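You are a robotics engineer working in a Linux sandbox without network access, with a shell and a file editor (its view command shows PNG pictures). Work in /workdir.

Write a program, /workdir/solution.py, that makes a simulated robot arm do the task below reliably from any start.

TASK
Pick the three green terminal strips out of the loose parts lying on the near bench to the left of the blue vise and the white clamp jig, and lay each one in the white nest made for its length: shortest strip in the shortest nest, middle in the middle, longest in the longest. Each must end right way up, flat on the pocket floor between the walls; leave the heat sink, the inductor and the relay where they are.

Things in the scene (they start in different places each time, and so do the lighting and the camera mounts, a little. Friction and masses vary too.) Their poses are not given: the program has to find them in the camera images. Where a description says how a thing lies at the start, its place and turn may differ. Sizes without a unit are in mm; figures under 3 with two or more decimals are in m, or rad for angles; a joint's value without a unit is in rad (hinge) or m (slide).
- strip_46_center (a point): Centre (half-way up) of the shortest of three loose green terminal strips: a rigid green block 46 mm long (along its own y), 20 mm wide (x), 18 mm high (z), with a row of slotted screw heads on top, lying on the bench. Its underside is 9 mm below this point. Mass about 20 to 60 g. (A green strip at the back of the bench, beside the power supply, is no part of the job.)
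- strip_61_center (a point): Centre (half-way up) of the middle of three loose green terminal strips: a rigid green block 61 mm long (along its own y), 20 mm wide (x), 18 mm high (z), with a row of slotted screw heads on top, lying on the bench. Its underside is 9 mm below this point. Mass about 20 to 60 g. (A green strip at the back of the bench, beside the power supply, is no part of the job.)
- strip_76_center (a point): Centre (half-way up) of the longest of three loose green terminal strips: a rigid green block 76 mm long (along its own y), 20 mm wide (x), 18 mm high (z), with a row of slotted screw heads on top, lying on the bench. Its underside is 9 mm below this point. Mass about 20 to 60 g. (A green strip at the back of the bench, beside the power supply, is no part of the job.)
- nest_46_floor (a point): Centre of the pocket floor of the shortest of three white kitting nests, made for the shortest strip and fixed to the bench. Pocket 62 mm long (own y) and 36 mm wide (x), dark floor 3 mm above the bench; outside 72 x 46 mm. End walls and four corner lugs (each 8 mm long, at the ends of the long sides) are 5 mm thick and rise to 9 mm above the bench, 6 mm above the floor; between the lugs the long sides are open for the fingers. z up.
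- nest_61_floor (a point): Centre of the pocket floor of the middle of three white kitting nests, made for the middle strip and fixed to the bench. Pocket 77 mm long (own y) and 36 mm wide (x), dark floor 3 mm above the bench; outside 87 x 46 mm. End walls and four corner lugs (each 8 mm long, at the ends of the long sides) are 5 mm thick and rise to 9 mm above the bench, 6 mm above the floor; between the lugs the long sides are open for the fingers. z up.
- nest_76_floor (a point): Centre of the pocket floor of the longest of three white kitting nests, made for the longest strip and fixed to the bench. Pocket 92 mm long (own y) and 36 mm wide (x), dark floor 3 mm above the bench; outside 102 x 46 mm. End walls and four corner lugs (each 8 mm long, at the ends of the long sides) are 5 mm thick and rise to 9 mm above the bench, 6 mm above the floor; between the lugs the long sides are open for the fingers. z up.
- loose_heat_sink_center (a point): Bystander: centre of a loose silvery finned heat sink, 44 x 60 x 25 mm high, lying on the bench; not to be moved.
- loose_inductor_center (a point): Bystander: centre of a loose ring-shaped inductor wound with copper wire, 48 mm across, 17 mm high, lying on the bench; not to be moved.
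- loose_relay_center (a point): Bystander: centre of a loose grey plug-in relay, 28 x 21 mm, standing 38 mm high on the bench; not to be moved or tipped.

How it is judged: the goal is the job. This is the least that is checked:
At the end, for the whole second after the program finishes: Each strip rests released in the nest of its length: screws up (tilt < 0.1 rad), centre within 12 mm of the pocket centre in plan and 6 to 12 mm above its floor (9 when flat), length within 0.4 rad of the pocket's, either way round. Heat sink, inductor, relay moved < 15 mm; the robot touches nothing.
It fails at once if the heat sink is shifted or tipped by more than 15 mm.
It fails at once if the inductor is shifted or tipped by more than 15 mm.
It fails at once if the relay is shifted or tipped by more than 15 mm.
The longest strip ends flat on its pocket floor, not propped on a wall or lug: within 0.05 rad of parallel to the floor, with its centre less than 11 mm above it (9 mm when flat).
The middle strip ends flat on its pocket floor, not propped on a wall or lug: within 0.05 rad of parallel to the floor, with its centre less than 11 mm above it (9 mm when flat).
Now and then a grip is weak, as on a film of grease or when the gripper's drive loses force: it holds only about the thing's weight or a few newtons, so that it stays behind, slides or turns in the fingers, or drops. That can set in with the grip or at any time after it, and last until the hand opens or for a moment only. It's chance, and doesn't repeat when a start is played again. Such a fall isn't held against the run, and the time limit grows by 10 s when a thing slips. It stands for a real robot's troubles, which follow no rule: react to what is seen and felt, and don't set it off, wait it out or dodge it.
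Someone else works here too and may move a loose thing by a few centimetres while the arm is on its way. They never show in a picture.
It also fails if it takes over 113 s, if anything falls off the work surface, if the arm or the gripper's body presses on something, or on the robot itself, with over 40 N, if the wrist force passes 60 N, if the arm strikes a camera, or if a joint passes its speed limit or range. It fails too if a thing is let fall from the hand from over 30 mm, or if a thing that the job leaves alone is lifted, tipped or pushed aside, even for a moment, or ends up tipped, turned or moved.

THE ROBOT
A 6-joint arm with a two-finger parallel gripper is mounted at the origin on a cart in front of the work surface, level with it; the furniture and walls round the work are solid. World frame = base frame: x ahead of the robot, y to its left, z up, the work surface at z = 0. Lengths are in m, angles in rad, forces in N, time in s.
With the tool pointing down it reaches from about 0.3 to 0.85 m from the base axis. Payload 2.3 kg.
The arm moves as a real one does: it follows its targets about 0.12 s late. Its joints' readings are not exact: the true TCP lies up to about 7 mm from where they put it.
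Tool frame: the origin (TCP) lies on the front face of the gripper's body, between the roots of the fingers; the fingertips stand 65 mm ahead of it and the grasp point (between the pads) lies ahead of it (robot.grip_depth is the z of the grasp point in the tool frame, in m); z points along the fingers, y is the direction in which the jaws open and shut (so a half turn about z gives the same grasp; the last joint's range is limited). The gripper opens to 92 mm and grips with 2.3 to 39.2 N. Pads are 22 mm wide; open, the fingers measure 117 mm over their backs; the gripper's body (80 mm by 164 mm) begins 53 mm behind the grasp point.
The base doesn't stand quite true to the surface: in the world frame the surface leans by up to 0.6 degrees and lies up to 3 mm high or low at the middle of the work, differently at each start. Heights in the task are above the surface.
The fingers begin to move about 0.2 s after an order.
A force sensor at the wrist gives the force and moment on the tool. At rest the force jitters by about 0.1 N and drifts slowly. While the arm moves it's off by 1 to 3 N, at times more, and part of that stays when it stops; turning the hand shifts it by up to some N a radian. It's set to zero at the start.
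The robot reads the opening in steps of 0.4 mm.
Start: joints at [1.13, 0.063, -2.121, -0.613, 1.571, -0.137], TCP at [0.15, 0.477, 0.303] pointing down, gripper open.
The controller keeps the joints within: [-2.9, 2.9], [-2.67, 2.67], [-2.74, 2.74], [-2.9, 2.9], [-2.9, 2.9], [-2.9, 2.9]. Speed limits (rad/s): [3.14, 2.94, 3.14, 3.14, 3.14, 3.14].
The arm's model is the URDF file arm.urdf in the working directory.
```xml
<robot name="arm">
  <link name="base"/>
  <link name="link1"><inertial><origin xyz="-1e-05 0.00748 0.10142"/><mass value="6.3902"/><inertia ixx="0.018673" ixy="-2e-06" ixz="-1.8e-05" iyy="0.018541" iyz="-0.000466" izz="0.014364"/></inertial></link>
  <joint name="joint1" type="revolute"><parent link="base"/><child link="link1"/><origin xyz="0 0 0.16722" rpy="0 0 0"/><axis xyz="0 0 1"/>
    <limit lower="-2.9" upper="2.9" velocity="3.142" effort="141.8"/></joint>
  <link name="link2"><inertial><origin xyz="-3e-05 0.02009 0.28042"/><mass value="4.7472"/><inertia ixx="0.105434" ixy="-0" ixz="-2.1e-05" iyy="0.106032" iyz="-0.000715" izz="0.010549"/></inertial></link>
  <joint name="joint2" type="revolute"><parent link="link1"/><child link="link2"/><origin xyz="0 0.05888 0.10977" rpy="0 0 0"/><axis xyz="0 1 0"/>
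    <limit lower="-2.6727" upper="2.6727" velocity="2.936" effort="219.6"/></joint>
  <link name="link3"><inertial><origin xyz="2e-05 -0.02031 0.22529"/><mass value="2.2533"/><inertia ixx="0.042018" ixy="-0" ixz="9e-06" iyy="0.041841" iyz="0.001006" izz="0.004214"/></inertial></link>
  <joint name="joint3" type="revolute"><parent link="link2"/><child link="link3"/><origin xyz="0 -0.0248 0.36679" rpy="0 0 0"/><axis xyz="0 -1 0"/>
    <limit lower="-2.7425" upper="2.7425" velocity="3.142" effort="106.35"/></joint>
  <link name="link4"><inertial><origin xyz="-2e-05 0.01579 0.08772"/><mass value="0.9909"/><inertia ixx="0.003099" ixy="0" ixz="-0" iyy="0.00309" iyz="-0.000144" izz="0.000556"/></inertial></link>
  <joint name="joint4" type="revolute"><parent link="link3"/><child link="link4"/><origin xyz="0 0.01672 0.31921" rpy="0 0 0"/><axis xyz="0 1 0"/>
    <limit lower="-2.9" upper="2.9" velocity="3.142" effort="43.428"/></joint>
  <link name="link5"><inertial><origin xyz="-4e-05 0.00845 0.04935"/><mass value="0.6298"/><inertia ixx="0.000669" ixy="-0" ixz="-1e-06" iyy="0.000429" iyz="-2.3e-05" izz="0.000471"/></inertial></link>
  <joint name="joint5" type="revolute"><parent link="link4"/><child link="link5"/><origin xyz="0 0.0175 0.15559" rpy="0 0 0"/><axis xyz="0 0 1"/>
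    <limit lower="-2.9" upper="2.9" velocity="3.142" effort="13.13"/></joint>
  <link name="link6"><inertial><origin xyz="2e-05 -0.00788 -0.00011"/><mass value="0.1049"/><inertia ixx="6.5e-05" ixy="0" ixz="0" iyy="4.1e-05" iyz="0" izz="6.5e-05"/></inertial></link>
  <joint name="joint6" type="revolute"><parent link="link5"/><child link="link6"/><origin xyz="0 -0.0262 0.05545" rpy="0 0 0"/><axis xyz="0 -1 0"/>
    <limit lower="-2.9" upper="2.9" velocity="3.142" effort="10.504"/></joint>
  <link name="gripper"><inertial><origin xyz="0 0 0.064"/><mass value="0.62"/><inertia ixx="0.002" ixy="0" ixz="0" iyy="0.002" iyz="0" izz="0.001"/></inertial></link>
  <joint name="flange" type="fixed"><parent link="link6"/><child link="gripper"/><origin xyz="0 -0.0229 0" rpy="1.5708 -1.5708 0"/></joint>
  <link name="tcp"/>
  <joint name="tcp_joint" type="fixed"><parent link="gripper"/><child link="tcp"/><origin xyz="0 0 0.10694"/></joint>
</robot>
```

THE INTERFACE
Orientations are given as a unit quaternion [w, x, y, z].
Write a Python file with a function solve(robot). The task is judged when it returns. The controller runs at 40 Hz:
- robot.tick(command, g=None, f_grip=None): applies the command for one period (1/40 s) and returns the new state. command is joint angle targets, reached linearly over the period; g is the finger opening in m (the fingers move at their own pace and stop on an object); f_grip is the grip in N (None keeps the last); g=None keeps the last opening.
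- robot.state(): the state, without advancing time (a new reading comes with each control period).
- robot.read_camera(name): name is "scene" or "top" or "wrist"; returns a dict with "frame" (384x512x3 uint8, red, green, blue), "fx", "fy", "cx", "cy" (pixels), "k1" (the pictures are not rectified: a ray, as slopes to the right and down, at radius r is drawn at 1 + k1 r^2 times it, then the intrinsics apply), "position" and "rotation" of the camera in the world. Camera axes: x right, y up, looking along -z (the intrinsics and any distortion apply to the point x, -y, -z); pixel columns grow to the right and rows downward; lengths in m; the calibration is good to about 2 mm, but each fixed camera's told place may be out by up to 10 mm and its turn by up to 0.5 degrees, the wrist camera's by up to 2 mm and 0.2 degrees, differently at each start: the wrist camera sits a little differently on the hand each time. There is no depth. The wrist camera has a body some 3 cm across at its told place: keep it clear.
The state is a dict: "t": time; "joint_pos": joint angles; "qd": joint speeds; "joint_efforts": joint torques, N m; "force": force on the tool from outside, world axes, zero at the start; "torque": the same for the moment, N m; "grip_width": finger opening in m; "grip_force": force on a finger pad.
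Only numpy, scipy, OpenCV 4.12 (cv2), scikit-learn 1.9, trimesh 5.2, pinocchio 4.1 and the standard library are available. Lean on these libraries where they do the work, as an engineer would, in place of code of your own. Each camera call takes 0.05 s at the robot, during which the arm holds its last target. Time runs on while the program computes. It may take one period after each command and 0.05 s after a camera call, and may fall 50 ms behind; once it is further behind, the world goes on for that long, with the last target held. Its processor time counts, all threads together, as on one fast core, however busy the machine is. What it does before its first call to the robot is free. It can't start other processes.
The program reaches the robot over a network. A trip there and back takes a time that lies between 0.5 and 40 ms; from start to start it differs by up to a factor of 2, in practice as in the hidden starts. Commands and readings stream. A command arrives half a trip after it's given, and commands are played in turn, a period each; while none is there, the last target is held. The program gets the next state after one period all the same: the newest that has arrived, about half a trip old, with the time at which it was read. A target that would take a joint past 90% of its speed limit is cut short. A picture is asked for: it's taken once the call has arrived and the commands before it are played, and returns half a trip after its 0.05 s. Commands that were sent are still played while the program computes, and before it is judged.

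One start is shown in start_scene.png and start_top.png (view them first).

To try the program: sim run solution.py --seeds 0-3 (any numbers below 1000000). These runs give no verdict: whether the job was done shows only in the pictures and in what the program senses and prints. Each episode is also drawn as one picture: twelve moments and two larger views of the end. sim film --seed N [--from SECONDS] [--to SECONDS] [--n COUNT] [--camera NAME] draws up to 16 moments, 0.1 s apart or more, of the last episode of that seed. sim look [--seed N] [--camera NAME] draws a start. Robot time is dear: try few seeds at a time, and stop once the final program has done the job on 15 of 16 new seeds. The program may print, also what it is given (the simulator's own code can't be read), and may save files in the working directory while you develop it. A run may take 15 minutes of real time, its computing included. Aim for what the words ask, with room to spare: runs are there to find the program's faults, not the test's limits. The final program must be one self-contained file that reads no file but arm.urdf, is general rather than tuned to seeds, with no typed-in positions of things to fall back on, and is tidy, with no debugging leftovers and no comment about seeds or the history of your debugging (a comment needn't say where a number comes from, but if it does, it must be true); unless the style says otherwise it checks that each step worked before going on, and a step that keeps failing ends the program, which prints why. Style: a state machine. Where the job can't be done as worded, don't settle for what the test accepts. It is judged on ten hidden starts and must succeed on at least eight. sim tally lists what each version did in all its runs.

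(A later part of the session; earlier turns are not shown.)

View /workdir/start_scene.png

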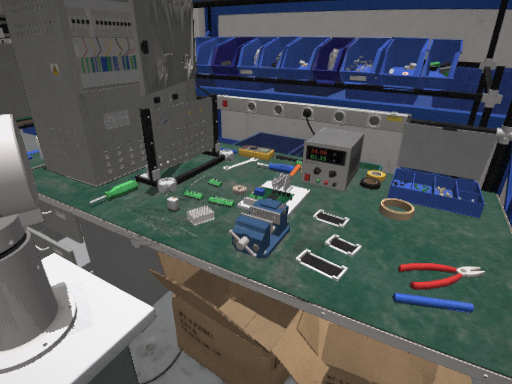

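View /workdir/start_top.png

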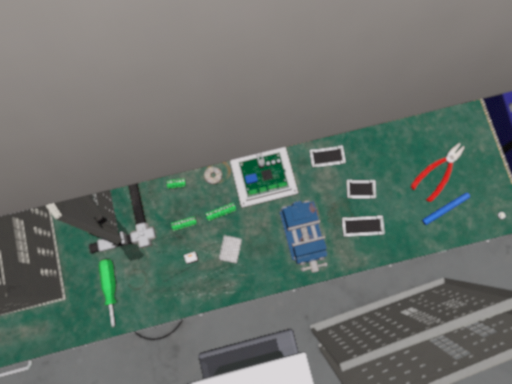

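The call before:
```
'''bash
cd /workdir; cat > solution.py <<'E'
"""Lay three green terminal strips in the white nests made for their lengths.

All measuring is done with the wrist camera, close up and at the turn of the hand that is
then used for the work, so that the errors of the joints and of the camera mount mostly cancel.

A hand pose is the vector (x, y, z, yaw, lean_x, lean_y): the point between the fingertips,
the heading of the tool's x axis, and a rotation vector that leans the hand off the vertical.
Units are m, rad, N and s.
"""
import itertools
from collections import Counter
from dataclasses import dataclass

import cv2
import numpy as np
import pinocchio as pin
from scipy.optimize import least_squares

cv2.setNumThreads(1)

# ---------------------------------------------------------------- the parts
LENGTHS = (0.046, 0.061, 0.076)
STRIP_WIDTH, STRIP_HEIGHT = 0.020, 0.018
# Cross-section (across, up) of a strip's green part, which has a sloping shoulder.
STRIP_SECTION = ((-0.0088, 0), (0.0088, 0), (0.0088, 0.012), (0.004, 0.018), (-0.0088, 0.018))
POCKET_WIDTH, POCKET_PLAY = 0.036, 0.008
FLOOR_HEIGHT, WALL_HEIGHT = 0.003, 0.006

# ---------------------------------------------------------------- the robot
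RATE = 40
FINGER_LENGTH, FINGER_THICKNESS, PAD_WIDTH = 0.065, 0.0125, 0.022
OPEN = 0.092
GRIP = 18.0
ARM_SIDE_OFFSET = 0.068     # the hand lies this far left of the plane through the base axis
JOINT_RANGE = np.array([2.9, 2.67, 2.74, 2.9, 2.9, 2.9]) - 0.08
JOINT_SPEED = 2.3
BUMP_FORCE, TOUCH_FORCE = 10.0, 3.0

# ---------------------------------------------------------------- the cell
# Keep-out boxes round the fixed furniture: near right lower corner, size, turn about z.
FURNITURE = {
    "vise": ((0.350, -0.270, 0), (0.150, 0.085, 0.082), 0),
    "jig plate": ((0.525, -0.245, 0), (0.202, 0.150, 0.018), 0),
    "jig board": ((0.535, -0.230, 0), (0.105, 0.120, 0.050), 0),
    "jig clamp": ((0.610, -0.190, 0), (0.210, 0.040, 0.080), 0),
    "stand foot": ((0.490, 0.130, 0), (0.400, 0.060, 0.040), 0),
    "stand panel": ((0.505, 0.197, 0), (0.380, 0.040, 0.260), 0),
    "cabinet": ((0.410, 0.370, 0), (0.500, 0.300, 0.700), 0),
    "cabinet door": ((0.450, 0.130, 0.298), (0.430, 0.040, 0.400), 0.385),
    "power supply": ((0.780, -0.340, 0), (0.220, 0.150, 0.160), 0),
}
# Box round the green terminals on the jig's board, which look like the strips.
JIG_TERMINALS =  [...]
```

```text
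0.049 0.012 0.005 [(0.046, array([ 0.42 ,  0.105, -0.006]), np.float64(0.22), array([0.307, 1.021])), (0.076, array([ 0.542, -0.013,  0.001]), np.float64(0.24), array([0.294, 0.992]))] []
0.021 0.009 0.002 [(0.076, array([ 0.541, -0.013,  0.001]), np.float64(0.24), array([0.305, 1.004])), (0.061, array([ 0.657, -0.044,  0.003]), np.float64(0.2), array([0.295, 0.945]))] []
0.011 0.002 0.011 [] [(0.076, array([ 0.44 , -0.359,  0.003]), np.float64(0.0011)), (0.046, array([ 0.592, -0.394,  0.003]), np.float64(0.0007))]
0.007 0.002 0.010 [] [(0.076, array([ 0.44 , -0.359,  0.003]), np.float64(0.0008))]
0.012 0.002 0.005 [] [(0.061, array([ 0.364, -0.446,  0.003]), np.float64(0.0006)), (0.046, array([ 0.595, -0.39 ,  0.003]), 0.0008)]
0.006 0.002 0.002 [] []
0.006 0.006 0.003 [(0.076, array([ 0.543, -0.009,  0.003]), np.float64(0.34), array([0.276, 0.933]))] []
0.007 0.011 0.002 [(0.076, array([ 0.54 , -0.012,  0.002]), np.float64(0.35), array([0.265, 0.988])), (0.061, array([ 0.657, -0.044,  0.003]), np.float64(0.37), array([0.266, 0.936]))] []
0.005 0.007 0.003 [(0.046, array([ 0.437,  0.095, -0.001]), np.float64(0.31), array([0.277, 0.998]))] []
0.43 0.155 0.0 0.19 (array([ 0.005,  0.   , -0.   , -0.087]), array([ 0.056,  0.   , -0.   , -0.25 ]), array([-0.035,  0.055,  0.045]))
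0.43 0.155 0.79 0.36 (array([ 0.005,  0.785,  0.062, -0.062]), array([ 0.056,  0.785,  0.177, -0.177]), array([-0.011, -0.06 ,  0.01 ]))
0.43 0.155 1.57 0.15 (array([ 0.007, -1.571,  0.089, -0.089]), array([ 0.056, -1.571,  0.127, -0.127]), array([-0.035,  0.05 ,  0.01 ]))
0.43 0.155 2.36 0.11 (array([ 0.006, -0.785, -0.   , -0.087]), array([ 0.056, -0.785, -0.   , -0.25 ]), array([-0.011,  0.06 ,  0.01 ]))
0.405 0.13 0.0 1.03 None
0.405 0.13 0.79 0.01 (array([0.004, 0.785, 0.   , 0.   ]), array([0.056, 0.785, 0.   , 0.   ]), array([-0.011, -0.06 ,  0.01 ]))
0.405 0.13 1.57 0.02 (array([ 0.004, -1.571,  0.   ,  0.   ]), array([ 0.056, -1.571,  0.   , -0.06 ]), array([0.   , 0.065, 0.01 ]))
0.405 0.13 2.36 0.03 (array([ 0.004, -0.785,  0.   ,  0.   ]), array([ 0.056, -0.785,  0.042, -0.042]), array([-0.011,  0.06 ,  0.01 ]))
0.46 0.13 0.0 0.10 (array([ 0.006,  0.   , -0.   , -0.175]), array([ 0.056,  0.   , -0.   , -0.25 ]), array([-0.05 ,  0.035,  0.01 ]))
0.46 0.13 0.79 0.12 (array([ 0.006,  0.785,  0.079, -0.079]), array([ 0.056,  0.785,  0.226, -0.226]), array([-0.011, -0.06 ,  0.01 ]))
0.46 0.13 1.57 0.43 (array([ 0.006, -1.571,  0.112,  0.   ]), array([ 0.056, -1.571,  0.32 ,  0.   ]), array([-0.055,  0.035,  0.01 ]))
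0.46 0.13 2.36 0.17 (array([ 0.008, -0.785,  0.18 ,  0.   ]), array([ 0.056, -0.785,  0.18 ,  0.   ]), array([-0.06 ,  0.011,  0.01 ]))
0.66 0.108 0.0 0.07 (array([0.004, 0.   , 0.   , 0.   ]), array([ 0.056,  0.   ,  0.127, -0.127]), array([-0.065,  0.   ,  0.01 ]))
0.66 0.108 0.79 0.09 (array([ 0.006,  0.785,  0.089, -0.089]), array([ 0.056,  0.785,  0.127, -0.127]), array([-0.046, -0.046,  0.01 ]))
0.66 0.108 1.57 0.33 (array([ 0.005,  1.571,  0.087, -0.   ]), array([ 0.056,  1.571,  0.25 , -0.   ]), array([ 0.   , -0.065,  0.01 ]))
0.66 0.108 2.36 0.10 (array([ 0.006, -0.785,  0.079,  0.079]), array([ 0.056, -0.785,  0.226,  0.226]), array([-0.064, -0.014,  0.01 ]))
0.55 0.085 0.0 0.01 (array([0.004, 0.   , 0.   , 0.   ]), array([0.056, 0.   , 0.   , 0.   ]), array([-0.065,  0.   ,  0.01 ]))
0.55 0.085 0.79 0.01 (array([0.004, 0.785, 0.   , 0.   ]), array([0.056, 0.785, 0.   , 0.   ]), array([-0.046, -0.046,  0.01 ]))
0.55 0.085 1.57 0.12 (array([ 0.004, -1.571,  0.   ,  0.   ]), array([ 0.056, -1.571,  0.085, -0.085]), array([0.055, 0.035, 0.01 ]))
0.55 0.085 2.36 0.01 (array([ 0.004, -0.785,  0.   ,  0.   ]), array([ 0.056, -0.785,  0.   , -0.   ]), array([-0.064, -0.014,  0.01 ]))
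0.48 0.09 0.0 0.01 (array([0.004, 0.   , 0.   , 0.   ]), array([0.056, 0.   , 0.   , 0.   ]), array([-0.065,  0.   ,  0.01 ]))
0.48 0.09 0.79 0.01 (array([0.004, 0.785, 0.   , 0.   ]), array([0.056, 0.785, 0.   , 0.   ]), array([-0.046, -0.046,  0.01 ]))
0.48 0.09 1.57 0.10 (array([ 0.004, -1.571,  0.   ,  0.   ]), array([ 0.056, -1.571,  0.085, -0.085]), array([-0.055,  0.035,  0.01 ]))
0.48 0.09 2.36 0.01 (array([ 0.004, -0.785,  0.   ,  0.   ]), array([ 0.056, -0.785,  0.   , -0.   ]), array([-0.064, -0.014,  0.01 ]))
0.475 -0.118 0.0 0.08 (array([ 0.009,  0.   , -0.224,  0.   ]), array([ 0.056,  0.   , -0.32 ,  0.   ]), array([-0.065,  0.   ,  0.01 ]))
0.475 -0.118 0.79 0.13 (array([ 0.007,  0.785, -0.177,  0.177]), array([ 0.056,  0.785, -0.177,  0.177]), array([-0.06 , -0.011,  0.01 ]))
0.475 -0.118 1.57 0.01 (array([ 0.004, -1.571,  0.   ,  0.   ]), array([ 0.076, -1.571,  0.   , -0.   ]), array([0.   , 0.065, 0.01 ]))
0.475 -0.118 2.36 0.08 (array([ 0.009, -0.785, -0.224,  0.   ]), array([ 0.056, -0.785, -0.32 ,  0.   ]), array([-0.046,  0.046,  0.01 ]))
0.41 -0.11 0.0 0.15 (array([ 0.008,  0.   , -0.18 ,  0.   ]), array([ 0.056,  0.   , -0.18 ,  0.   ]), array([-0.035, -0.055,  0.045]))
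0.41 -0.11 0.79 0.16 (array([ 0.009,  0.785, -0.224,  0.   ]), array([ 0.056,  0.785, -0.32 ,  0.   ]), array([-0.011, -0.06 ,  0.045]))
0.41 -0.11 1.57 0.01 (array([ 0.004, -1.571,  0.   ,  0.   ]), array([ 0.056, -1.571,  0.   , -0.   ]), array([0.   , 0.065, 0.01 ]))
0.41 -0.11 2.36 0.08 (array([ 0.009, -0.785, -0.224,  0.   ]), array([ 0.056, -0.785, -0.32 ,  0.   ]), array([-0.011,  0.06 ,  0.01 ]))
0.44 -0.14 0.0 0.16 (array([ 0.011,  0.   , -0.32 ,  0.   ]), array([ 0.076,  0.   , -0.32 ,  0.   ]), array([-0.05 ,  0.035,  0.01 ]))
0.44 -0.14 0.79 0.16 (array([ 0.011,  0.785, -0.32 ,  0.   ]), array([ 0.076,  0.785, -0.32 ,  0.   ]), array([-0.046, -0.046,  0.01 ]))
0.44 -0.14 1.57 0.03 (array([ 0.005, -1.571, -0.042,  0.   ]), array([ 0.056, -1.571, -0.06 ,  0.   ]), array([0.   , 0.065, 0.01 ]))
0.44 -0.14 2.36 0.08 (array([ 0.011, -0.785, -0.32 ,  0.   ]), array([ 0.076, -0.785, -0.32 ,  0.   ]), array([-0.046,  0.046,  0.01 ]))
0.705 -0.01 0.0 0.01 (array([0.004, 0.   , 0.   , 0.   ]), array([0.056, 0.   , 0.   , 0.   ]), array([-0.065,  0.   ,  0.01 ]))
0.705 -0.01 0.79 0.01 (array([0.004, 0.785, 0.   , 0.   ]), array([0.056, 0.785, 0.   , 0.   ]), array([-0.046, -0.046,  0.01 ]))
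0.705 -0.01 1.57 0.01 (array([ 0.004, -1.571,  0.   ,  0.   ]), array([ 0.056, -1.571,  0.   , -0.   ]), array([0.   , 0.065, 0.01 ]))
0.705 -0.01 2.36 0.01 (array([ 0.004, -0.785,  0.   ,  0.   ]), array([ 0.056, -0.785,  0.   , -0.   ]), array([-0.046,  0.046,  0.01 ]))
0.64 -0.06 0.0 0.01 (array([0.004, 0.   , 0.   , 0.   ]), array([0.076, 0.   , 0.   , 0.   ]), array([-0.065,  0.   ,  0.01 ]))
0.64 -0.06 0.79 0.06 (array([ 0.005,  0.785, -0.059,  0.059]), array([ 0.056,  0.785, -0.085,  0.085]), array([-0.046, -0.046,  0.045]))
0.64 -0.06 1.57 0.01 (array([ 0.004, -1.571,  0.   ,  0.   ]), array([ 0.056, -1.571,  0.   , -0.   ]), array([0.   , 0.065, 0.01 ]))
0.64 -0.06 2.36 0.03 (array([ 0.005, -0.785, -0.042, -0.042]), array([ 0.056, -0.785, -0.042, -0.042]), array([-0.046,  0.046,  0.01 ]))
0.42 -0.34 0.0 0.15 (array([0.009, 0.   , 0.224, 0.   ]), array([0.056, 0.   , 0.32 , 0.   ]), array([-0.065,  0.   ,  0.01 ]))
0.42 -0.34 0.79 0.14 (array([ 0.009,  0.785,  0.224, -0.   ]), array([ 0.056,  0.785,  0.32 , -0.   ]), array([-0.046, -0.046,  0.01 ]))
0.42 -0.34 1.57 0.02 (array([0.004, 1.571, 0.   , 0.   ]), array([0.056, 1.571, 0.   , 0.   ]), array([ 0.   , -0.065,  0.01 ]))
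0.42 -0.34 2.36 0.08 (array([ 0.009, -0.785,  0.224,  0.   ]), array([ 0.056, -0.785,  0.32 ,  0.   ]), array([-0.046,  0.046,  0.045]))
0.6 -0.32 0.0 0.01 (array([0.004, 0.   , 0.   , 0.   ]), array([0.056, 0.   , 0.   , 0.   ]), array([-0.065,  0.   ,  0.01 ]))
0.6 -0.32 0.79 0.01 (array([0.004, 0.785, 0.   , 0.   ]), array([0.056, 0.785, 0.   , 0.   ]), array([-0.046, -0.046,  0.01 ]))
0.6 -0.32 1.57 0.01 (array([ 0.004, -1.571,  0.   ,  0.   ]), array([ 0.056, -1.571,  0.   , -0.   ]), array([0.   , 0.065, 0.01 ]))
0.6 -0.32 2.36 0.01 (array([ 0.004, -0.785,  0.   ,  0.   ]), array([ 0.056, -0.785,  0.   , -0.   ]), array([-0.046,  0.046,  0.01 ]))
0.36 -0.45 0.0 0.01 (array([0.004, 0.   , 0.   , 0.   ]), array([0.056, 0.   , 0.   , 0.   ]), array([-0.065,  0.   ,  0.01 ]))
0.36 -0.45 0.79 0.01 (array([0.004, 0.785, 0.   , 0.   ]), array([0.056, 0.785, 0.   , 0.   ]), array([-0.046, -0.046,  0.01 ]))
0.36 -0.45 1.57 0.01 (array([ 0.004, -1.571,  0.   ,  0.   ]), array([ 0.056, -1.571,  0.   , -0.   ]), array([0.   , 0.065, 0.01 ]))
0.36 -0.45 2.36 0.01 (array([ 0.004, -0.785,  0.   ,  0.   ]), array([ 0.056, -0.785,  0.   , -0.   ]), array([-0.046,  0.046,  0.01 ]))
0.55 -0.45 0.0 0.01 (array([0.004, 0.   , 0.   , 0.   ]), array([0.056, 0.   , 0.   , 0.   ]), array([-0.065,  0.   ,  0.01 ]))
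0.55 -0.45 0.79 0.01 (array([0.004, 0.785, 0.   , 0.   ]), array([0.056, 0.785, 0.   , 0.   ]), array([-0.046, -0.046,  0.01 ]))
0.55 -0.45 1.57 0.01 (array([ 0.004, -1.571,  0.   ,  0.   ]), array([ 0.056, -1.571,  0.   , -0.   ]), array([0.   , 0.065, 0.01 ]))
0.55 -0.45 2.36 0.01 (array([ 0.004, -0.785,  0.   ,  0.   ]), array([ 0.056, -0.785,  0.   , -0.   ]), array([-0.046,  0.046,  0.01 ]))
[np.float64(0.17), np.float64(0.136), np.float64(0.116), np.float64(0.109), np.float64(0.077), np.float64(0.077), np.float64(0.071), np.float64(0.046), np.float64(0.047), np.float64(0.07), np.float64(0.07), np.float64(0.06), np.float64(0.043), np.float64(0.034), np.float64(0.039), np.float64(0.039), np.float64(0.041), np.float64(0.047), np.float64(0.067), np.float64(0.062), np.float64(0.062), np.float64(0.115), np.float64(0.131), np.float64(0.129), np.float64(0.134), np.float64(0.134), np.float64(0.127), np.float64(0.128), np.float64(0.131), np.float64(0.133)]
```

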